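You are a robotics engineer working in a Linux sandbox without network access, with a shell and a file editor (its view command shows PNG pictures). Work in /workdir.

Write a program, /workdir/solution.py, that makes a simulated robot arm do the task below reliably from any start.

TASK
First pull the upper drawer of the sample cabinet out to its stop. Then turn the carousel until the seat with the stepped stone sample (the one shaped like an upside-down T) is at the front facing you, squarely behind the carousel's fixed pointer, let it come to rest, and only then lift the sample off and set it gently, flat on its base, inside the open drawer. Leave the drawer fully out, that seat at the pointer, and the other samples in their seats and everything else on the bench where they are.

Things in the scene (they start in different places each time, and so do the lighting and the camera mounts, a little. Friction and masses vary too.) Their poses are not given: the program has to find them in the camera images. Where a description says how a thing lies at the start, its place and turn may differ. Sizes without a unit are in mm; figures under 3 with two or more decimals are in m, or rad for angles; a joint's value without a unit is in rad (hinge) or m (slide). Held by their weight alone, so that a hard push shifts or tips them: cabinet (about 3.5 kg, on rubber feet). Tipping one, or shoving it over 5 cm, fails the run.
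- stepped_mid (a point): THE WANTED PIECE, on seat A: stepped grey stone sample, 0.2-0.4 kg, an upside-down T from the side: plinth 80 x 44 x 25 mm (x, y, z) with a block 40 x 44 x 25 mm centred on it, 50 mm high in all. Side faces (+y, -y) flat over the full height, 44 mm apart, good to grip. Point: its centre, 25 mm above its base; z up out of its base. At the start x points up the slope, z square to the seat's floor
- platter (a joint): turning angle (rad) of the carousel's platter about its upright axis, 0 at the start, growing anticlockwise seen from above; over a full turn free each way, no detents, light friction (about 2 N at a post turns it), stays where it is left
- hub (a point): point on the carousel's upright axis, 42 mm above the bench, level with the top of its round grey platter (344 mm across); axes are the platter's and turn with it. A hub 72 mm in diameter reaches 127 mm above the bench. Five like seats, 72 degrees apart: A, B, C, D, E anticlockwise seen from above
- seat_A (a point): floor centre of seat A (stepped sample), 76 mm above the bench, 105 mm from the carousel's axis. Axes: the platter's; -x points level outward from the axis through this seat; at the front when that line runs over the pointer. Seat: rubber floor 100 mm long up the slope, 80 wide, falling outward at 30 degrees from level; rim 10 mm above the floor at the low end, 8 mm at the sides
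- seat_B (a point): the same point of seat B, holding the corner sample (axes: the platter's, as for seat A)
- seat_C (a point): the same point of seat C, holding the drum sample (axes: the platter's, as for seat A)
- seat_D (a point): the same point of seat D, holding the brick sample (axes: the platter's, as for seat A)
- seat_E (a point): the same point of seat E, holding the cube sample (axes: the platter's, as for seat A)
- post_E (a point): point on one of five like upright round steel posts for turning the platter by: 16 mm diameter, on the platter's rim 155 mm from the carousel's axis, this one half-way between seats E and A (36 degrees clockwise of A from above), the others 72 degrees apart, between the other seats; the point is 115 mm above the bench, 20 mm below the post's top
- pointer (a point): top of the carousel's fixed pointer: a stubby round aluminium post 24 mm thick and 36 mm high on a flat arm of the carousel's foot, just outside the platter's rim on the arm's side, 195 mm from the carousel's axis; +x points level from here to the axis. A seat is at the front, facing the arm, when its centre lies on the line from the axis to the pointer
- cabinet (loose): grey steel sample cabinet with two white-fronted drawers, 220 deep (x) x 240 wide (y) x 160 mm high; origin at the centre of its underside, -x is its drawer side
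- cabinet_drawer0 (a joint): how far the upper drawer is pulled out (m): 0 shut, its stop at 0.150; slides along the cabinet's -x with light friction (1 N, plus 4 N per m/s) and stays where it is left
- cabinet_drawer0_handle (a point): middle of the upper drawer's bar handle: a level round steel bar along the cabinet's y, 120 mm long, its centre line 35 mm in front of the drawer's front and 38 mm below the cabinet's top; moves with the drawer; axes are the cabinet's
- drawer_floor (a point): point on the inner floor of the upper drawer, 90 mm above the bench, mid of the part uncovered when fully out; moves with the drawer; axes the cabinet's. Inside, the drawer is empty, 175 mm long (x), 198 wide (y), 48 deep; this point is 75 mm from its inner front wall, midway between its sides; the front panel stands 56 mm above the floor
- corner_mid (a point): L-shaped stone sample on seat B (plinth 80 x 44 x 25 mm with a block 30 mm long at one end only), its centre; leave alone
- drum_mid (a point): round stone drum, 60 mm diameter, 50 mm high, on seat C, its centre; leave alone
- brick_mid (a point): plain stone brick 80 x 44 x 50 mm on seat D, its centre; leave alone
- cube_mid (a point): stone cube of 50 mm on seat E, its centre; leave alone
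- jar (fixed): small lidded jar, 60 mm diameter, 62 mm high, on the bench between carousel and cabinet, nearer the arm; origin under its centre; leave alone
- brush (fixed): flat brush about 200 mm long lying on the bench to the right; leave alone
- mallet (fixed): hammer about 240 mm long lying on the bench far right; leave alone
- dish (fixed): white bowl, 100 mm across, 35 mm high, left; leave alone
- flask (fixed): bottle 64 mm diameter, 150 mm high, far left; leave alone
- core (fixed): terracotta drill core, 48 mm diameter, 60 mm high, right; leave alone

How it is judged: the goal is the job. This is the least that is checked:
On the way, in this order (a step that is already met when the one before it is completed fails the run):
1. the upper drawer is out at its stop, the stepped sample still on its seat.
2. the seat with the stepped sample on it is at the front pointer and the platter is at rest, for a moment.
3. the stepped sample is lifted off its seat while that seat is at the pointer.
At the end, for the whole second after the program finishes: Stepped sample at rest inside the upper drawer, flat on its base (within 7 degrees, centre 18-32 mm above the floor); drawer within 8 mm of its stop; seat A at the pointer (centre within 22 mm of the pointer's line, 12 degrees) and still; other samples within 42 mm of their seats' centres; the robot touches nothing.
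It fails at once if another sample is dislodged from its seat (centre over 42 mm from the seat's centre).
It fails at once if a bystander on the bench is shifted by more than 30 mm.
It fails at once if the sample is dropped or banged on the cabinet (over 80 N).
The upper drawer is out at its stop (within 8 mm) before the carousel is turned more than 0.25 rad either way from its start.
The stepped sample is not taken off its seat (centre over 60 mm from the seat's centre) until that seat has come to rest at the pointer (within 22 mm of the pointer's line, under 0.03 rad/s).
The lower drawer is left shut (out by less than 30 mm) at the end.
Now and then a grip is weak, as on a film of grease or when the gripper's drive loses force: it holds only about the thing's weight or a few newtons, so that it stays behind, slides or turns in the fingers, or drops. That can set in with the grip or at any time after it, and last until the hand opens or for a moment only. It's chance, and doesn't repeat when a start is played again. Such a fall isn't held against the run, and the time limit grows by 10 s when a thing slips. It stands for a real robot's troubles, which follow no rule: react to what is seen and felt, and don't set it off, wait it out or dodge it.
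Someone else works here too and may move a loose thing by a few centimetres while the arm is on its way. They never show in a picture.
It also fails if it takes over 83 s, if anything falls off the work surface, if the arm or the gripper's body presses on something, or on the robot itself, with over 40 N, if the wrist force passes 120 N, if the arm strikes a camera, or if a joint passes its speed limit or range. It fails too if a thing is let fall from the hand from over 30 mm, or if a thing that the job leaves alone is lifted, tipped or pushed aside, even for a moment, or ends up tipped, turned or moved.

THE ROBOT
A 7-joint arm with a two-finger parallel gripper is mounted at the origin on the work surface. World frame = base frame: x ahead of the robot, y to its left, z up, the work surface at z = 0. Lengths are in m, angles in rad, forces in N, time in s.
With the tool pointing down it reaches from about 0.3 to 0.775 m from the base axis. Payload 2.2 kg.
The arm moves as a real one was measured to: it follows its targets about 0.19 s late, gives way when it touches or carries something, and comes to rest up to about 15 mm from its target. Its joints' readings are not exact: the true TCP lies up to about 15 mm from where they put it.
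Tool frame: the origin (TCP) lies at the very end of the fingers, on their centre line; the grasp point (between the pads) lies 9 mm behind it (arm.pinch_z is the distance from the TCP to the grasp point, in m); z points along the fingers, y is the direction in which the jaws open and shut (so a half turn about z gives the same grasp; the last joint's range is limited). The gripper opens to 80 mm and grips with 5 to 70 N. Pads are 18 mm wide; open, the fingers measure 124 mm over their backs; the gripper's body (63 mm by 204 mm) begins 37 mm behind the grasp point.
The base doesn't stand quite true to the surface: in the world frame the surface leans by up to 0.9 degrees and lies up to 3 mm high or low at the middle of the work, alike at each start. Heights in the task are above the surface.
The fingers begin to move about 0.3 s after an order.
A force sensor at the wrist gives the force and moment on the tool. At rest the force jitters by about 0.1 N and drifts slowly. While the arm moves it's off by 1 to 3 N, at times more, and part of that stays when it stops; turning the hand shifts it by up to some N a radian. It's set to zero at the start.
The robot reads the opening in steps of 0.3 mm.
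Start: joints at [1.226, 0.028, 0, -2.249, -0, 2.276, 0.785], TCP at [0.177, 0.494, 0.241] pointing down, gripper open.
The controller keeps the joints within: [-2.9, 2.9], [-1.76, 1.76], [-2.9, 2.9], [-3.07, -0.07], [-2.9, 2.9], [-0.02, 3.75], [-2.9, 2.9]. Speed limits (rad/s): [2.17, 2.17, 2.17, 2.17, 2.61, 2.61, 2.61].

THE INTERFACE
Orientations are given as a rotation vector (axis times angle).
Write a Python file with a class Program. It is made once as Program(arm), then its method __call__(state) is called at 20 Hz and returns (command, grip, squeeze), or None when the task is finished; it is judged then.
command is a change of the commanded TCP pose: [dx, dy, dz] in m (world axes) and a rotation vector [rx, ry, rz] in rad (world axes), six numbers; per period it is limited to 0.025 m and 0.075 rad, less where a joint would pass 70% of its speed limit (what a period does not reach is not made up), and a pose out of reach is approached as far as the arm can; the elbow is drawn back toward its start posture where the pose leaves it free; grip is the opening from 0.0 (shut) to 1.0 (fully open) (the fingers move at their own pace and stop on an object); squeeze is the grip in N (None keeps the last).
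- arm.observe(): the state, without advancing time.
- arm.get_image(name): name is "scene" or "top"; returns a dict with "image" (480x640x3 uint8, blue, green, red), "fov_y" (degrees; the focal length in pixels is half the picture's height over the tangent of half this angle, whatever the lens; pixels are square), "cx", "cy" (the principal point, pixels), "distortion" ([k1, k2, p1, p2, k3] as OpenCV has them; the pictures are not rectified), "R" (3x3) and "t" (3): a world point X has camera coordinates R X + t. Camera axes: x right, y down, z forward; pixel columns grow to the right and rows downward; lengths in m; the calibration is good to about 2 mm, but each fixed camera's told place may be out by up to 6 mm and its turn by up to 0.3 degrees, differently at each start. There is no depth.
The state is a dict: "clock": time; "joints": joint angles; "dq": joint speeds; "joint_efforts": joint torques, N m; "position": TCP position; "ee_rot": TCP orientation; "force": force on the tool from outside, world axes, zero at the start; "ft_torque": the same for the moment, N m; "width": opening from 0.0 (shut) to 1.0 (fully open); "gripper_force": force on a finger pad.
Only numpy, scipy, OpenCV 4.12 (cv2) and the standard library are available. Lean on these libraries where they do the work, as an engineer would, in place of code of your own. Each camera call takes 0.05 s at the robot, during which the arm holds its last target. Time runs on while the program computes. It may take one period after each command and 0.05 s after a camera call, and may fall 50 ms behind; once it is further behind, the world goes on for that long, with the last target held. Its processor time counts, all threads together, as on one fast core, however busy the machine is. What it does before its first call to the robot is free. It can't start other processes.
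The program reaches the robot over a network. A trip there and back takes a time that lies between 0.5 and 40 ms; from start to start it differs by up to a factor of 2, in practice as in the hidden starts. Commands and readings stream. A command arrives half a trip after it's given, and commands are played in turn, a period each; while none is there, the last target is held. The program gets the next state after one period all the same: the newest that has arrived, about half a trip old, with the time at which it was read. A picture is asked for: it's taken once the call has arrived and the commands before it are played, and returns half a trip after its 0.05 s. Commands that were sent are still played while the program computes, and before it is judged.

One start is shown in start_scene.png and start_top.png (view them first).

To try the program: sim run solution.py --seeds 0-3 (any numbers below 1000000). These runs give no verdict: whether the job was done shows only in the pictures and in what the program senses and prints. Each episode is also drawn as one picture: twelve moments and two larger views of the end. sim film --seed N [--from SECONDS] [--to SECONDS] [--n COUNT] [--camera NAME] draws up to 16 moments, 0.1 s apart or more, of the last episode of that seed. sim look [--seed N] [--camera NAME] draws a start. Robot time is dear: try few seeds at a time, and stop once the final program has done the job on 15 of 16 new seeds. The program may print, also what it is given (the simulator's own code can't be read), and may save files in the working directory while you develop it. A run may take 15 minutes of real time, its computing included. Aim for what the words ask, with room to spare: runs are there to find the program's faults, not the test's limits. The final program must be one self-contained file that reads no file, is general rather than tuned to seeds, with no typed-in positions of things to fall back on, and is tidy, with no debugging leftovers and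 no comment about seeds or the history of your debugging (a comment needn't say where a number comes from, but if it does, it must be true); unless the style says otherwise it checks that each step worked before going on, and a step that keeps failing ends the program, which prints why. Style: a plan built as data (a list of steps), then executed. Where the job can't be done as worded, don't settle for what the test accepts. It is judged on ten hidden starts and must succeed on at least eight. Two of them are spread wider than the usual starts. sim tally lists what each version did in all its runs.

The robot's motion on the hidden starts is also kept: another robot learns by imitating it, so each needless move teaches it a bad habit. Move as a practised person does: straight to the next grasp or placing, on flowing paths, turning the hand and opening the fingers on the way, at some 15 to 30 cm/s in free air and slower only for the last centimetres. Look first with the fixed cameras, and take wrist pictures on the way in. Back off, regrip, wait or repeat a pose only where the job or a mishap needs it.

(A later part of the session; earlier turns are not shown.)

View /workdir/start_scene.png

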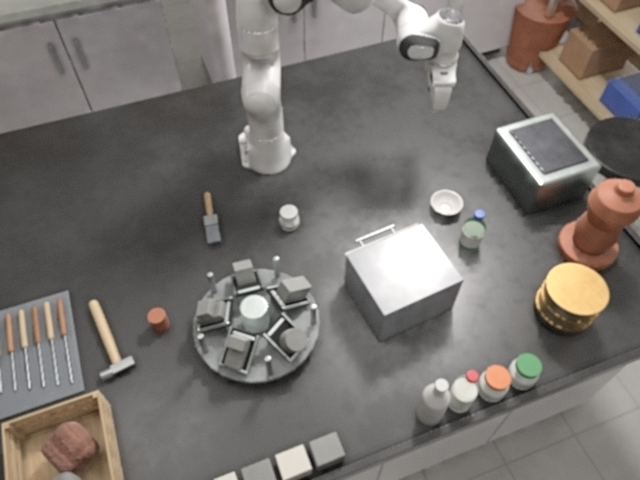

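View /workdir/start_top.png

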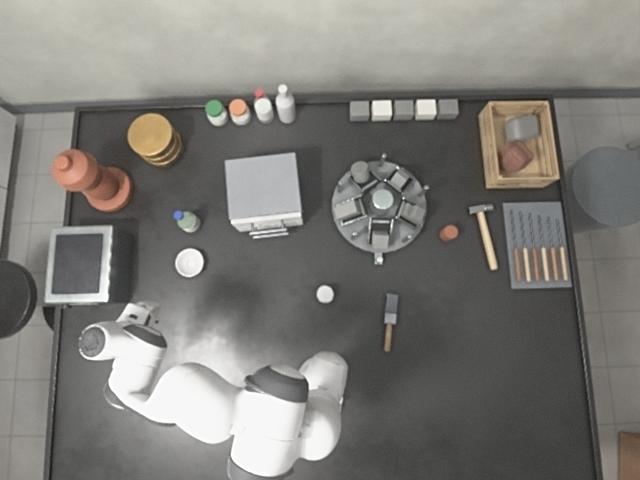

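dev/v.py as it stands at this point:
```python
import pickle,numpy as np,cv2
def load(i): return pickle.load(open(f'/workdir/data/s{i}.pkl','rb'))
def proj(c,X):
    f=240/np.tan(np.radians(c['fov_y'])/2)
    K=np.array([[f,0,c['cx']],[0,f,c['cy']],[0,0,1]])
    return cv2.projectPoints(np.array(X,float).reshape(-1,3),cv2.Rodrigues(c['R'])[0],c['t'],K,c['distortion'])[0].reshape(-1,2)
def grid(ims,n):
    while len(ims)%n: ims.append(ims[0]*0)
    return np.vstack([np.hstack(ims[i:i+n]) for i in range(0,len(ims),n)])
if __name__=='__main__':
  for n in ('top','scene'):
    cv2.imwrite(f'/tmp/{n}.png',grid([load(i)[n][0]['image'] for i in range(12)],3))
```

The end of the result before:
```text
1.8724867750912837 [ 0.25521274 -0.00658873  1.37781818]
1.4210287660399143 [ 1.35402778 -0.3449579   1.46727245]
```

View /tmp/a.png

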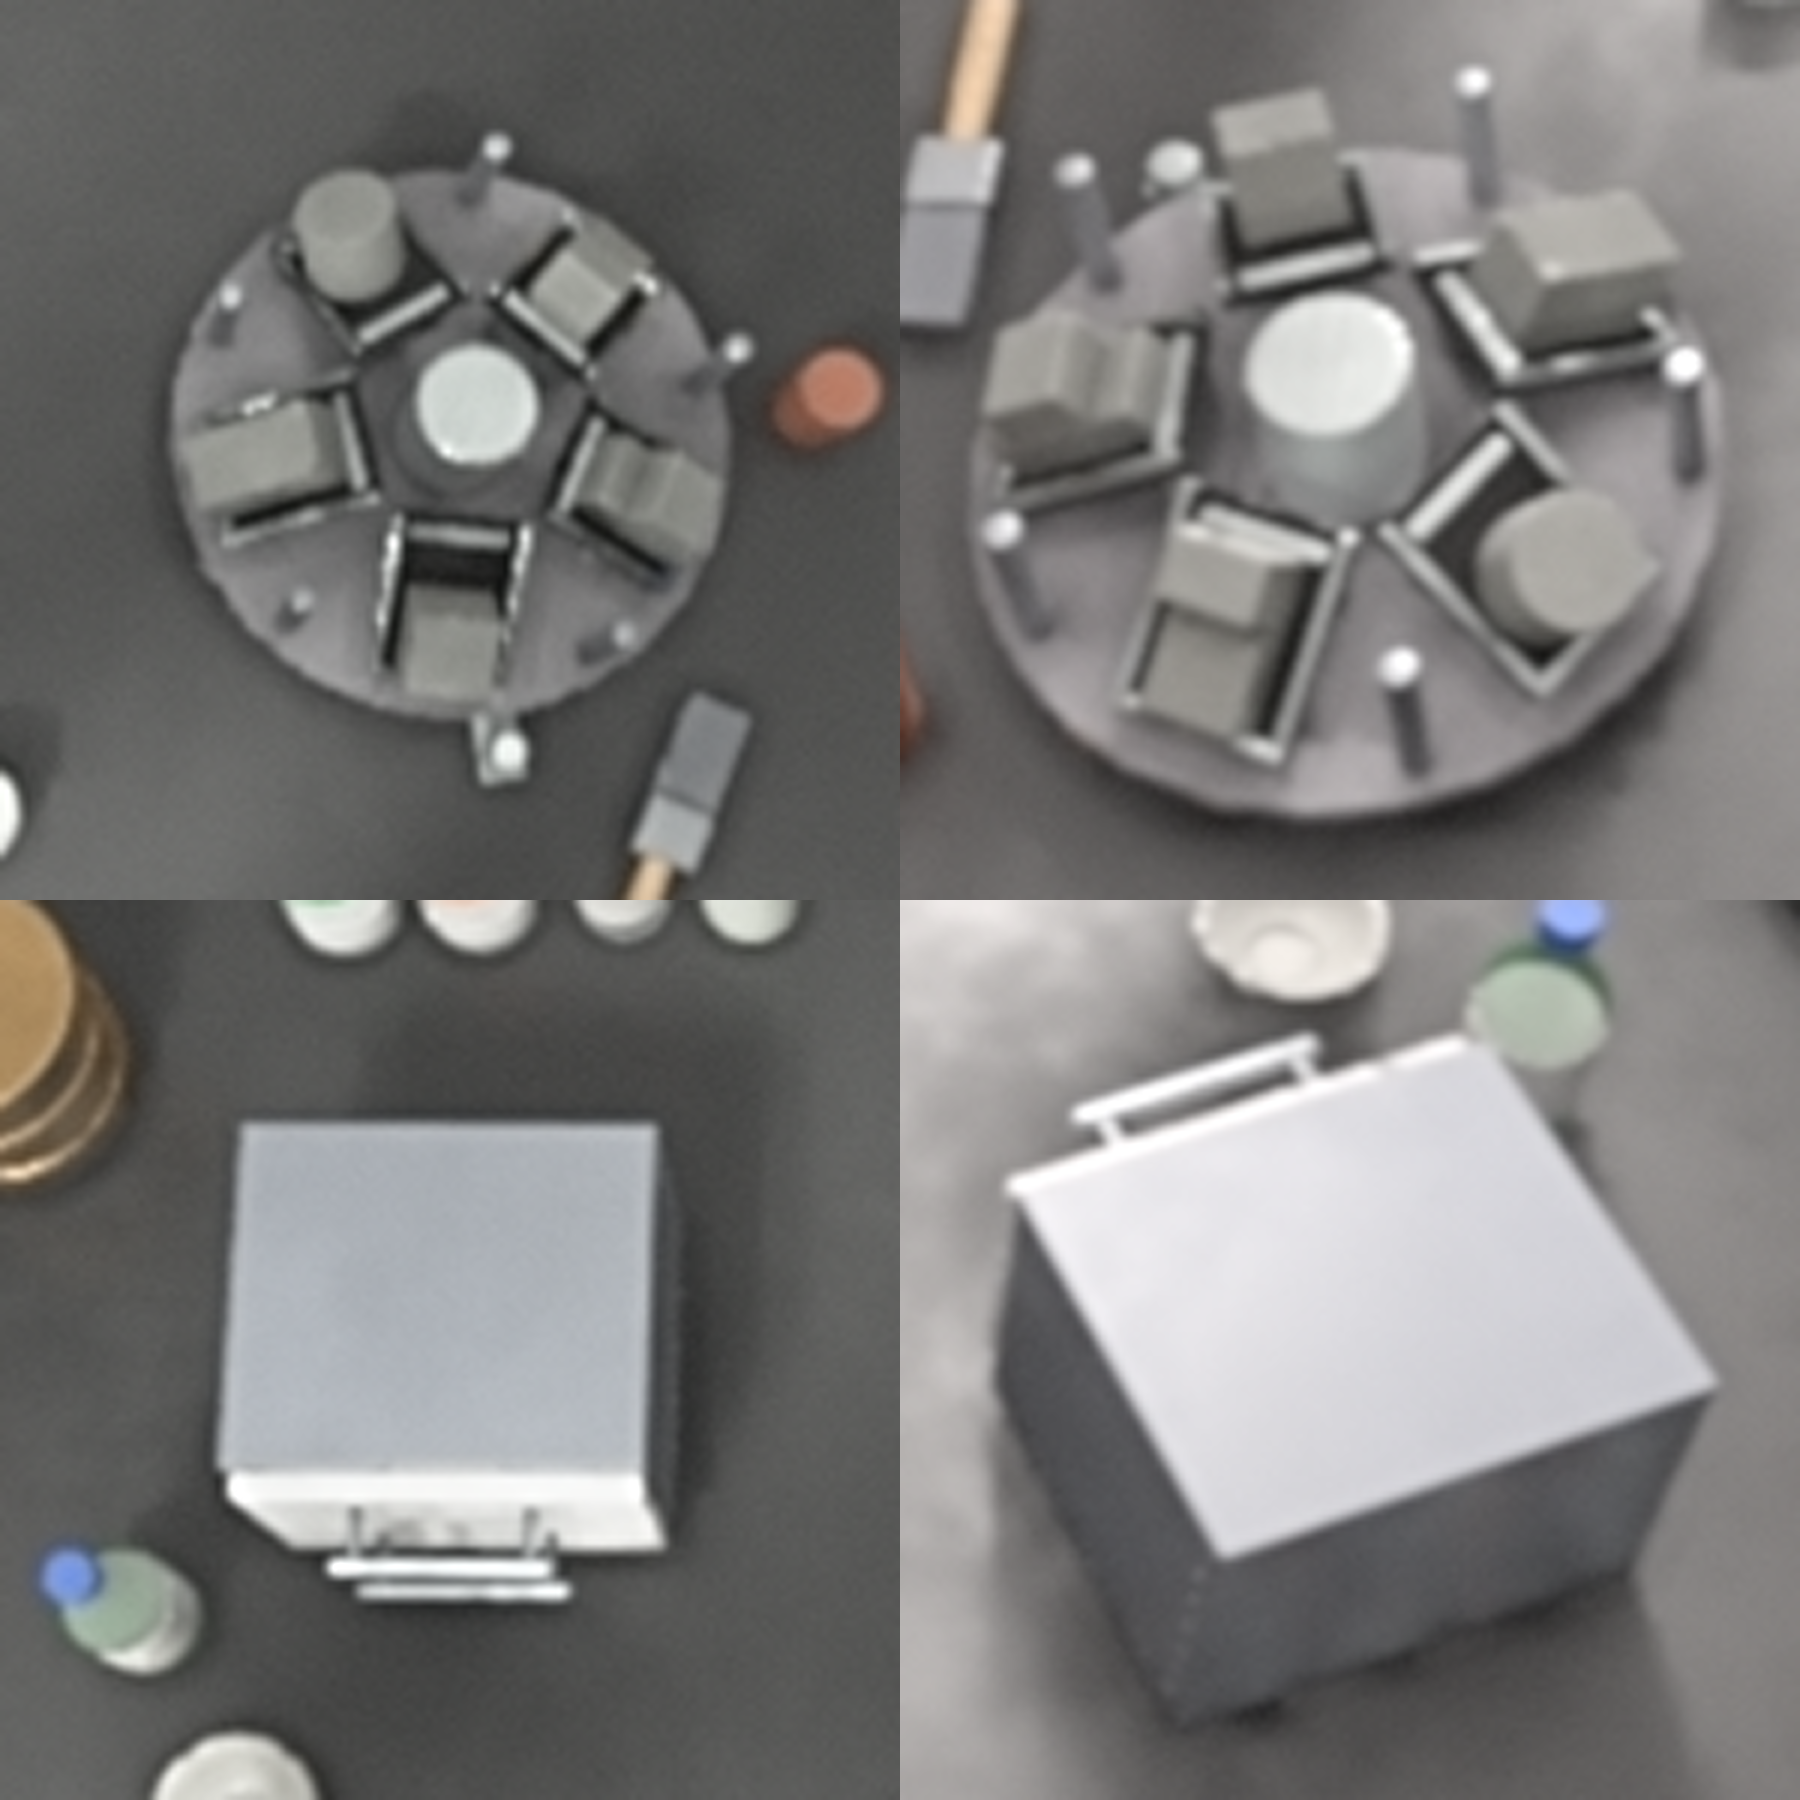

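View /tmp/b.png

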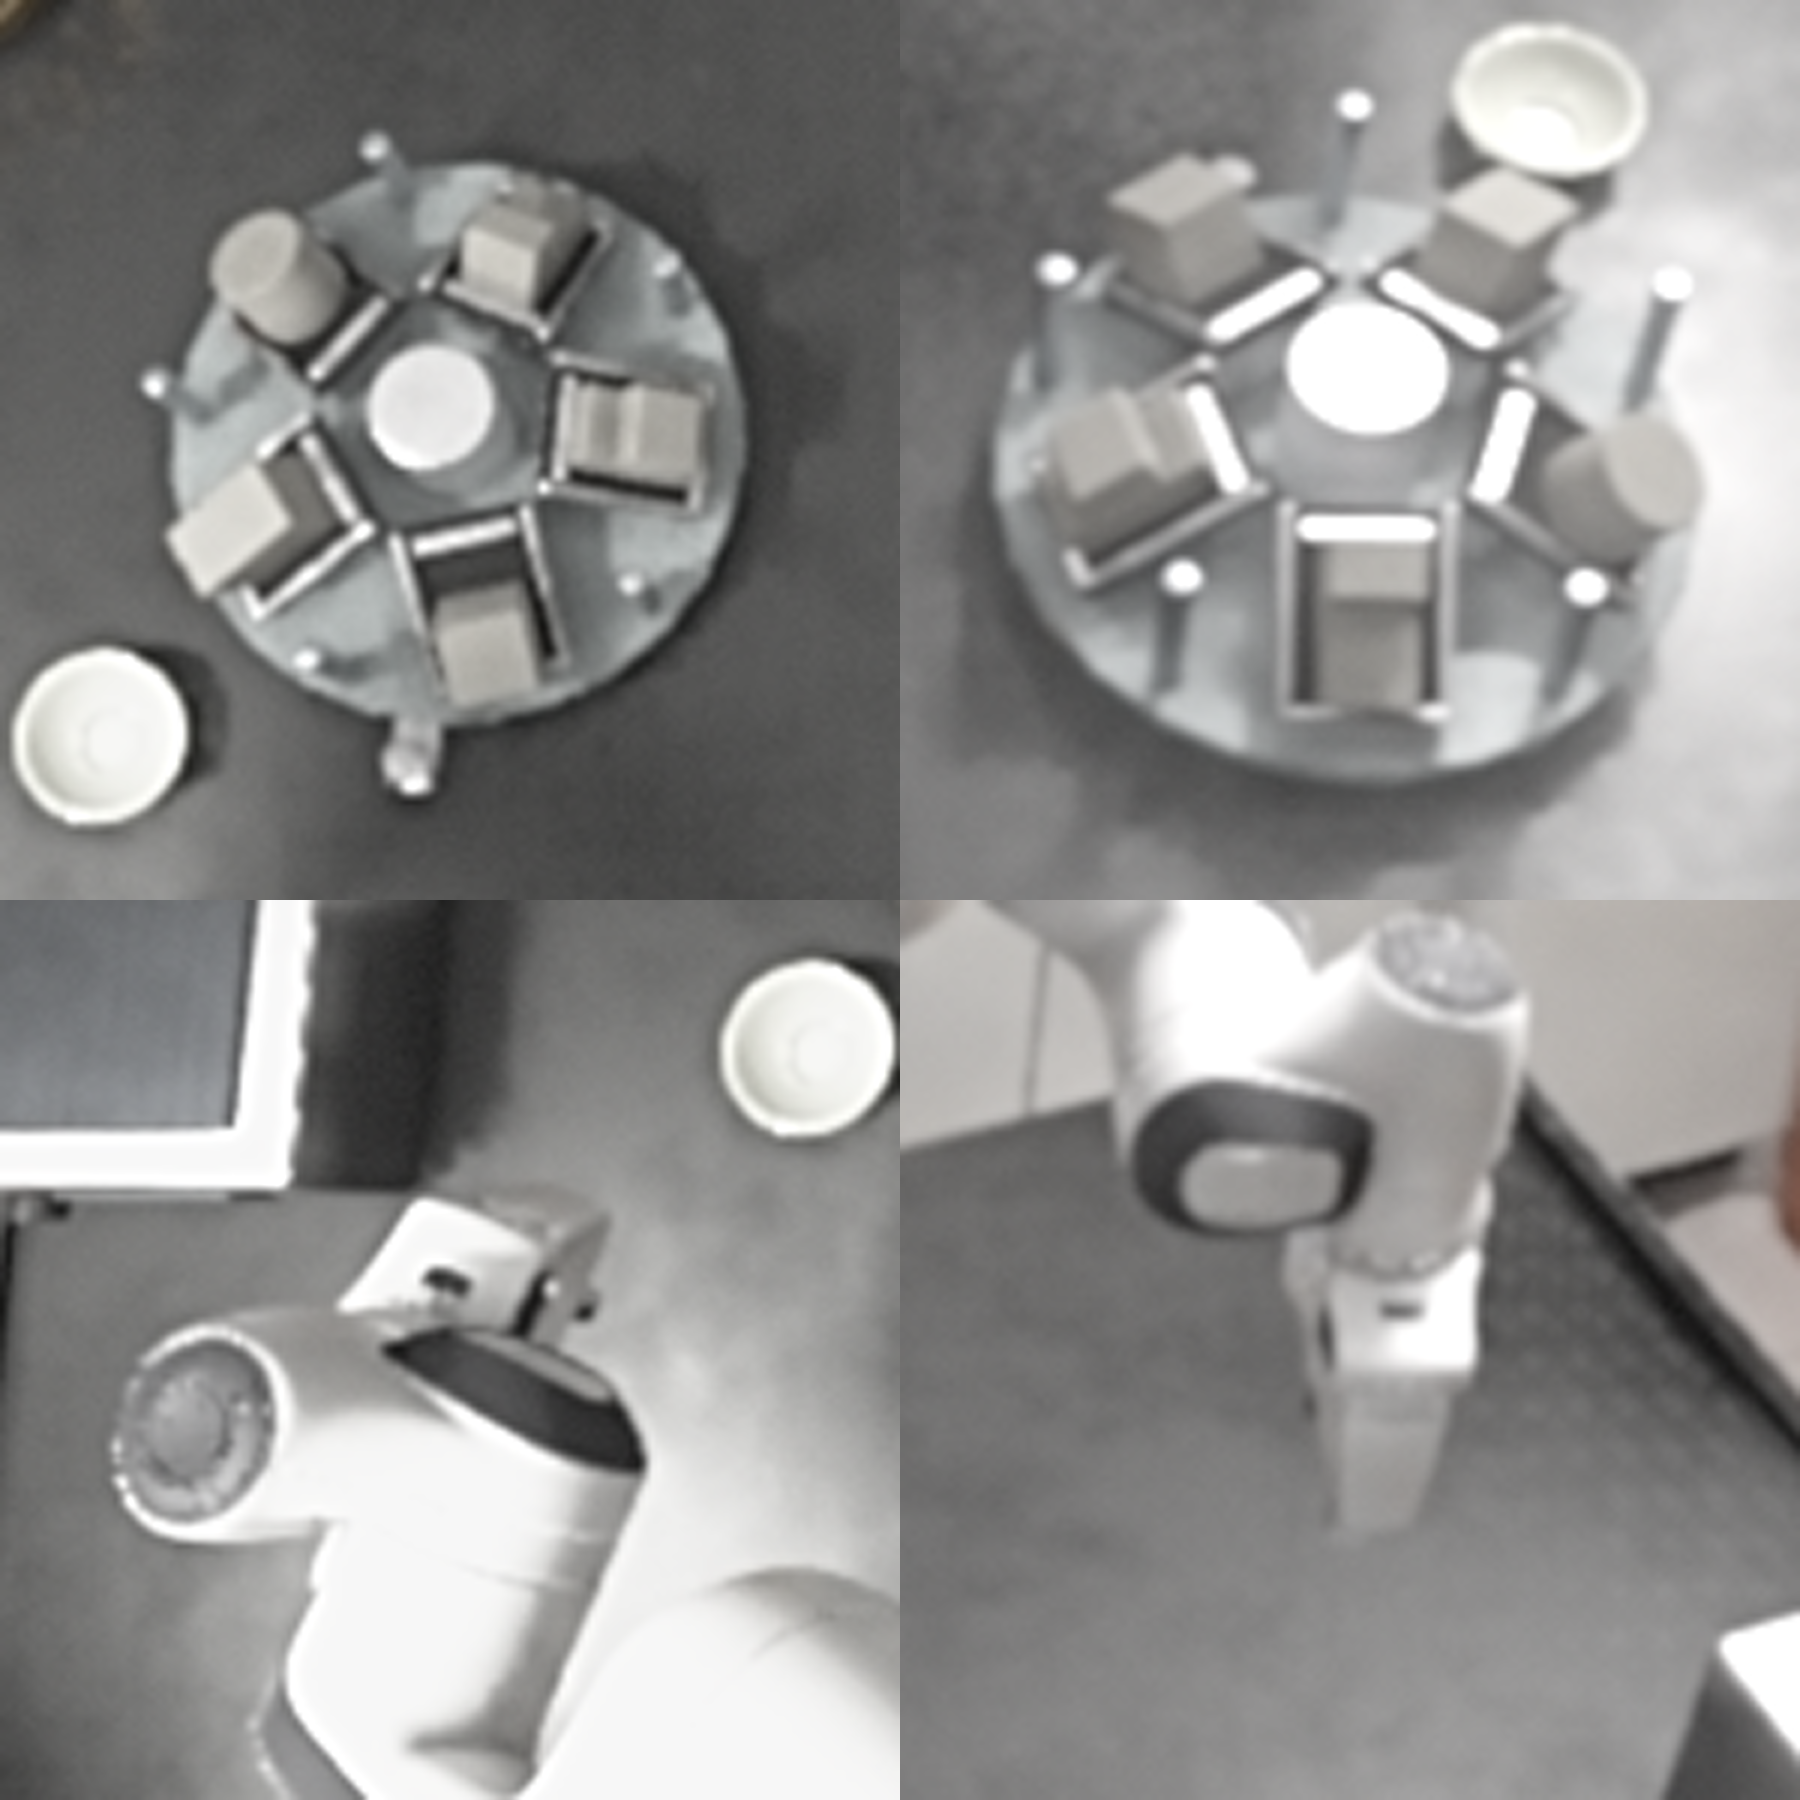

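```bash
cd /workdir; cat > dev/vis.py <<'E'
import cv2
import numpy as np
from scipy.optimize import minimize
from scipy.spatial import ConvexHull
from scipy.spatial.transform import Rotation

def frame(x=0.0, y=0.0, z=0.0, yaw=0.0, pitch=0.0, roll=0.0):
    """Homogeneous pose: a shift, then turns about z, y and x."""
    T = np.eye(4)
    T[:3, :3] = Rotation.from_euler("ZYX", [yaw, pitch, roll]).as_matrix()
    T[:3, 3] = x, y, z
    return T

def apply(T, points):
    return np.asarray(points) @ T[:3, :3].T + T[:3, 3]

def box(xs, ys, zs):
    return np.array([(x, y, z) for x in xs for y in ys for z in zs], float)

def cylinder(radius, zs, sides=16):
    angles = np.linspace(0, 2 * np.pi, sides, endpoint=False)
    return np.array([(radius * np.cos(a), radius * np.sin(a), z) for a in angles for z in zs])

class Shape:
    """A union of convex solids, kept as face planes and points sampled along the edges."""
    def __init__(self, solids, spacing=0.006):
        planes, rows = [], []
        for vertices in solids:
            hull = ConvexHull(vertices)
            planes.append(np.unique(hull.equations.round(7), axis=0))
            normals = hull.equations[:, :3]
            for i, neighbours in enumerate(hull.neighbors):
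                for corner, j in enumerate(neighbours):
                    if j < i or normals[i] @ normals[j] > 0.99999:
                        continue
                    a, b = vertices[np.delete(hull.simplices[i], corner)]
                    length = np.linalg.norm(b - a)
                    count = max(1, round(length / spacing))
                    rows += [np.r_[a + (b - a) * (k + 0.5) / count, (b - a) / count, normals[i], normals[j]]
                             for k in range(count)]
        self.points, self.steps, self.left, self.right = np.hsplit(np.array(rows), 4)
        self.sharp = np.sum(self.left * self.right, axis=1) < 0.55
        self.planes = np.vstack(planes)
        self.starts = np.cumsum([0] + [len(p) for p in planes[:-1]])

    def hides(self, pose, eye, points):
        """Which world points this shape, at pose, hides from the eye."""
        inverse = np.linalg.inv(pose)
        normals, offsets = self.planes[:, :3], self.planes[:, 3:] + 0.0004
        near = (normals @ apply(inverse, points).T + offsets).astype(np.float32)
        far = (normals @ apply(inverse, [eye]).T + offsets).astype(np.float32)
        with np.errstate(divide="ignore", invalid="ignore"):
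            crossing = near / (near - far)
        enter = np.maximum.reduceat(np.where(near >= far, crossing, 0), self.starts)
        leave = np.minimum.reduceat(np.where(near < far, crossing, 1), self.starts)
        return np.any(np.maximum(enter, 0) < np.minimum(leave, 1), axis=0)

    def outline(self, pose, eye, others=()):
        """The edge points and edge steps (own frame) that the eye can see."""
        rays = apply(np.linalg.inv(pose), eye) - self.points
        left, right = np.sum(rays * self.left, axis=1) > 0, np.sum(rays * self.right, axis=1) > 0
        index = np.flatnonzero((left != right) | (left & self.sharp))
        for shape, place in ((self, pose), *others):
            index = index[~shape.hides(place, eye, apply(pose, self.points[index]))]
        return self.points[index], self.steps[index]

class View:
    """One picture, as a field of edge directions (doubled angle) with local contrast evened out."""
    def __init__(self, shot, shift=(0,0,0)):
        self.focal = 0.5 * shot["image"].shape[0] / np.tan(np.radians(shot["fov_y"]) / 2)
        self.centre = shot["cx"] + 1j * shot["cy"]
        self.k = shot["distortion"]
        self.R = np.asarray(shot["R"])
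        self.eye = -self.R.T @ shot["t"] + shift
        self.image = shot["image"]
        level = np.log(cv2.cvtColor(shot["image"], cv2.COLOR_BGR2GRAY).astype(np.float32) + 60)
        gx, gy = (cv2.Scharr(level, -1, *order, scale=1 / 32) for order in ((1, 0), (0, 1)))
        size = cv2.magnitude(gx, gy) + 1e-6
        scale = size * (cv2.sqrt(cv2.GaussianBlur(size * size, (0, 0), 2.5)) + 0.015)
        self.field = cv2.merge([(gy * gy - gx * gx) / scale, -2 * gx * gy / scale])
        self.fields = {0: self.field}

    def project(self, points):
        """Pixels of world points, as complex numbers column + i row."""
        c = (points - self.eye) @ self.R.T
        w = (c[..., 0] + 1j * c[..., 1]) / c[..., 2]
        r2 = w.real ** 2 + w.imag ** 2
        return self.centre + self.focal * w * (1 + r2 * (self.k[0] + r2 * self.k[1]))

    def match(self, outline, poses, blur=0):
        """For each pose: the edge support summed along the outline, and the outline's length, in pixels."""
        points, steps = outline
        if len(points)==0: return np.zeros(len(poses)), np.zeros(len(poses))
        if blur not in self.fields:
            self.fields[blur] = cv2.GaussianBlur(self.field, (0, 0), blur)
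        ends = np.vstack([points - steps / 2, points + steps / 2])
        a, b = np.hsplit(self.project(ends @ poses[:, :3, :3].transpose(0, 2, 1) + poses[:, None, :3, 3]), 2)
        mid, along = ((a + b) / 2).astype(np.complex64), b - a
        seen = cv2.remap(self.fields[blur], mid.view(np.float32).reshape(*mid.shape, 2), None, cv2.INTER_CUBIC)
        length = np.abs(along) + 1e-9
        wanted = along * along / length
        return np.sum(seen[..., 0] * wanted.real + seen[..., 1] * wanted.imag, axis=1), length.sum(axis=1)

SLOPE=np.radians(30)
def seat(i): return frame(yaw=i*2*np.pi/5) @ frame(-0.105,0,0.076,pitch=-SLOPE)
def pm(a): return (-a,a)
PLINTH=box(pm(.04),pm(.022),(0,.025))
STEPPED=[PLINTH,box(pm(.02),pm(.022),(0.025,.05))]
def platter_solids():
    s=[cylinder(.172,(.030,.042),48),cylinder(.036,(.042,.127),24)]
    for i in range(5):
        s.append(apply(frame(yaw=(i+.5)*2*np.pi/5)@frame(-.155),cylinder(.008,(.042,.135),10)))
        for b in (box(pm(.055),(.04,.045),(-.006,.008)),box(pm(.055),(-.045,-.04),(-.006,.008)),box((-.055,-.05),pm(.04),(-.006,.01)),box((.05,.055),pm(.04),(-.006,.0))):
            s.append(apply(seat(i),b))
    return s
def sample_solids():
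    S=[(STEPPED,-.01),([PLINTH,box((.01,.04),pm(.022),(.025,.05))],-.01),([cylinder(.03,(0,.05),20)],-.02),([box(pm(.04),pm(.022),(0,.05))],-.01),([box(pm(.025),pm(.025),(0,.05))],-.025)]
    return [apply(seat(i)@frame(x),v) for i,(ss,x) in enumerate(S) for v in ss]
E
cat > dev/t1.py <<'E'
from v import *; from vis import *; import time
def draw(view,items,c,r=75,s=6):
    u=view.project(np.array(c,float)); u0,v0=int(u.real)-r,int(u.imag)-r
    im=cv2.warpAffine(view.image,np.array([[s,0,-u0*s],[0,s,-v0*s]],float),(2*r*s,2*r*s),flags=cv2.INTER_CUBIC)
    for sh,T in items:
        p,st=sh.outline(T,view.eye,[i for i in items if i[0] is not sh])
        for a,b in zip(view.project(apply(T,p-st/4)),view.project(apply(T,p+st/4))):
            f=lambda a:(int((a.real-u0)*s*16),int((a.imag-v0)*s*16))
            cv2.line(im,f(a),f(b),(0,0,255),1,cv2.LINE_AA,4)
    return im
def sc(views,sh,poses,ref,blur):
    poses=np.array(poses);a=b=0
    for v in views:
        o=sh.outline(ref,v.eye)
        r=[v.match(o,poses[i:i+2000],blur) for i in range(0,len(poses),2000)]
        a=a+np.concatenate([x[0] for x in r]);b=b+np.concatenate([x[1] for x in r])
    return a/b
def refine(views,sh,f,x0,steps,blur=0):
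    x0=np.array(x0,float); steps=np.array(steps)
    os=[sh.outline(f(x0),v.eye) for v in views]
    def cost(u):
        T=f(x0+u*steps)[None]; r=np.sum([v.match(o,T,blur) for v,o in zip(views,os)],0); return -r[0,0]/r[1,0]
    n=len(x0)
    r=minimize(cost,np.zeros(n),method='Nelder-Mead',options=dict(initial_simplex=np.vstack([np.zeros(n),np.eye(n)]),xatol=.03,fatol=1))
    return x0+r.x*steps,-r.fun
pl=lambda p:frame(p[0],p[1],0,p[2])
if __name__=='__main__':
  CAB=Shape([box(pm(.11),pm(.12),(0.004,.16))]); CABc=Shape([box(pm(.11),pm(.12),(0.159,.16))],.03)
  DISC=Shape([cylinder(.172,(.041,.042),30),cylinder(.036,(.126,.127),12)],.1)
  PL=Shape(platter_solids()+sample_solids())
  G=np.array([frame(x,y) for x in np.arange(.35,.95,.01) for y in np.arange(-.5,.5,.01)])
  out={};ims=[];ims2=[]
  for i in range(12):
    d=load(i);V=[View(d[n][0]) for n in('top','scene')];t=time.time()
    s=sc(V,DISC,G,frame(.6),1.5);c=G[s.argmax()][:2,3]; far=np.linalg.norm(G[:,:2,3]-c,axis=1)>.05
    print(i,'disc',s.max().round(2),s[far].max().round(2),end=' ')
    c,_=refine(V,DISC,lambda p:frame(*p),c,[.004]*2,1)
    A=np.radians(np.arange(0,360,3));s=np.array([sc(V,PL,[frame(*c,0,a)],frame(*c,0,a),0)[0] for a in A])
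    a=A[s.argmax()]
    R=[[refine([v],PL,pl,[*c,a+k*2*np.pi/5],[.003,.003,.02]) for v in V] for k in range(5)]
    print([ (r[0][1]+r[1][1]).round(2).item() for r in R],R[0][0][0].round(4),R[0][1][0].round(4))
    P=np.concatenate([G@frame(yaw=y) for y in np.arange(-.4,.41,.1)])
    s=sc(V,CABc,P,frame(.7),1.5);T=P[s.argmax()];far=np.linalg.norm(P[:,:2,3]-T[:2,3],axis=1)>.05
    x=[*T[:2,3],np.arctan2(T[1,0],T[0,0])]
    C=[refine([v],CAB,pl,refine([v],CAB,pl,x,[.004,.004,.03],1.5)[0],[.002,.002,.01]) for v in V]
    print('   cab',s.max().round(2),s[far].max().round(2),[(c[0].round(4),c[1].round(2)) for c in C],time.time()-t)
    out[i]=dict(pl=[r[0] for r in R[0]],cab=[c[0] for c in C])
    if i<2:
      ims+=[draw(v,[(PL,pl(r[0]))],[*c,.06]) for v,r in zip(V,R[0])]
      ims2+=[draw(v,[(CAB,pl(r[0]))],[*x[:2],.1]) for v,r in zip(V,C)]
  pickle.dump(out,open('/workdir/data/fit.pkl','wb'))
  cv2.imwrite('/tmp/a.png',grid(ims,2));cv2.imwrite('/tmp/b.png',grid(ims2,2))
E
python3 dev/t1.py
```

View /tmp/a.png

```text
0 disc 0.49 0.21 [1.07, 0.93, 0.94, 0.92, 0.93] [0.5395 0.2339 1.4763] [0.5264 0.2392 1.4843]
   cab 0.58 0.31 [(array([ 0.7321, -0.2785,  0.0634]), np.float64(1.19)), (array([ 0.7238, -0.2768,  0.0644]), np.float64(1.11))] 2.248486280441284
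1 disc 0.5 0.2 [1.16, 1.0, 1.06, 1.03, 1.03] [ 0.5306 -0.2494  1.1331] [ 0.5418 -0.2582  1.1306]
   cab 0.62 0.35 [(array([ 0.6439,  0.2779, -0.0207]), np.float64(1.09)), (array([ 0.6593,  0.2672, -0.0257]), np.float64(0.84))] 2.3090980052948
2 disc 0.64 0.19 [1.08, 0.95, 0.97, 0.95, 0.97] [0.5721 0.3171 0.9953] [0.5675 0.3219 1.0021]
   cab 0.59 0.38 [(array([ 0.6882, -0.2075, -0.1379]), np.float64(1.09)), (array([ 0.6845, -0.2031, -0.1356]), np.float64(1.04))] 2.3278825283050537
3 disc 0.69 0.17 [1.16, 1.01, 1.07, 1.03, 1.04] [ 0.5065 -0.2937  1.1473] [ 0.5098 -0.2915  1.1401]
   cab 0.77 0.33 [(array([ 0.6513,  0.1891, -0.0967]), np.float64(1.07)), (array([ 0.6565,  0.1899, -0.105 ]), np.float64(1.13))] 2.4480488300323486
4 disc 0.69 0.14 [1.16, 1.06, 1.05, 1.04, 1.05] [0.617  0.1769 0.9816] [0.6164 0.1801 0.9895]
   cab 0.64 0.41 [(array([ 0.6494, -0.2433, -0.104 ]), np.float64(1.07)), (array([ 0.6556, -0.2421, -0.0947]), np.float64(0.99))] 2.6604690551757812
5 disc 0.67 0.2 [1.14, 0.98, 1.02, 1.0, 1.02] [ 0.5978 -0.1952  1.0528] [ 0.6011 -0.2     1.0574]
   cab 0.6 0.35 [(array([ 0.7541,  0.216 , -0.1399]), np.float64(1.03)), (array([ 0.7573,  0.2116, -0.1418]), np.float64(0.7))] 2.1291704177856445
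6 disc 0.57 0.15 [1.13, 1.02, 1.04, 1.03, 1.06] [0.5692 0.1909 0.5778] [0.5775 0.1914 0.5761]
   cab 0.51 0.35 [(array([ 0.6969, -0.1854, -0.0448]), np.float64(1.19)), (array([ 0.7053, -0.1845, -0.0519]), np.float64(0.93))] 2.385676622390747
7 disc 0.66 0.17 [1.16, 1.0, 1.04, 1.01, 1.03] [ 0.6208 -0.0884  0.8279] [ 0.6179 -0.0848  0.8172]
   cab 0.69 0.31 [(array([0.7312, 0.2368, 0.0962]), np.float64(1.0)), (array([0.7364, 0.241 , 0.0896]), np.float64(1.06))] 2.5533907413482666
8 disc 0.49 0.16 [1.16, 0.7, 0.72, 1.02, 0.88] [0.5866 0.2011 0.9042] [0.5998 0.1987 0.9112]
   cab 0.57 0.34 [(array([ 0.7117, -0.1255, -0.0384]), np.float64(1.27)), (array([ 0.7231, -0.1266, -0.0375]), np.float64(0.85))] 2.442000389099121
9 disc 0.66 0.17 [1.18, 1.05, 1.08, 1.07, 1.05] [ 0.5237 -0.2685  0.6871] [ 0.5181 -0.265   0.6901]
   cab 0.73 0.32 [(array([0.6525, 0.1694, 0.1238]), np.float64(1.21)), (array([0.649 , 0.1723, 0.113 ]), np.float64(0.77))] 2.3344810009002686
10 disc 0.5 0.16 [1.07, 0.97, 0.96, 0.96, 0.97] [0.6092 0.2091 1.1743] [0.6173 0.2151 1.1859]
   cab 0.68 0.36 [(array([ 0.6706, -0.2716,  0.1014]), np.float64(1.21)), (array([ 0.6801, -0.2657,  0.0901]), np.float64(0.99))] 2.53842830657959
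11 disc 0.63 0.14 [1.16, 1.05, 1.06, 1.03, 1.06] [0.4849 0.3065 1.2516] [0.4892 0.3012 1.2623]
   cab 0.67 0.37 [(array([ 0.6324, -0.1261, -0.1083]), np.float64(1.21)), (array([ 0.6371, -0.1311, -0.1102]), np.float64(0.95))] 2.274906873703003
```

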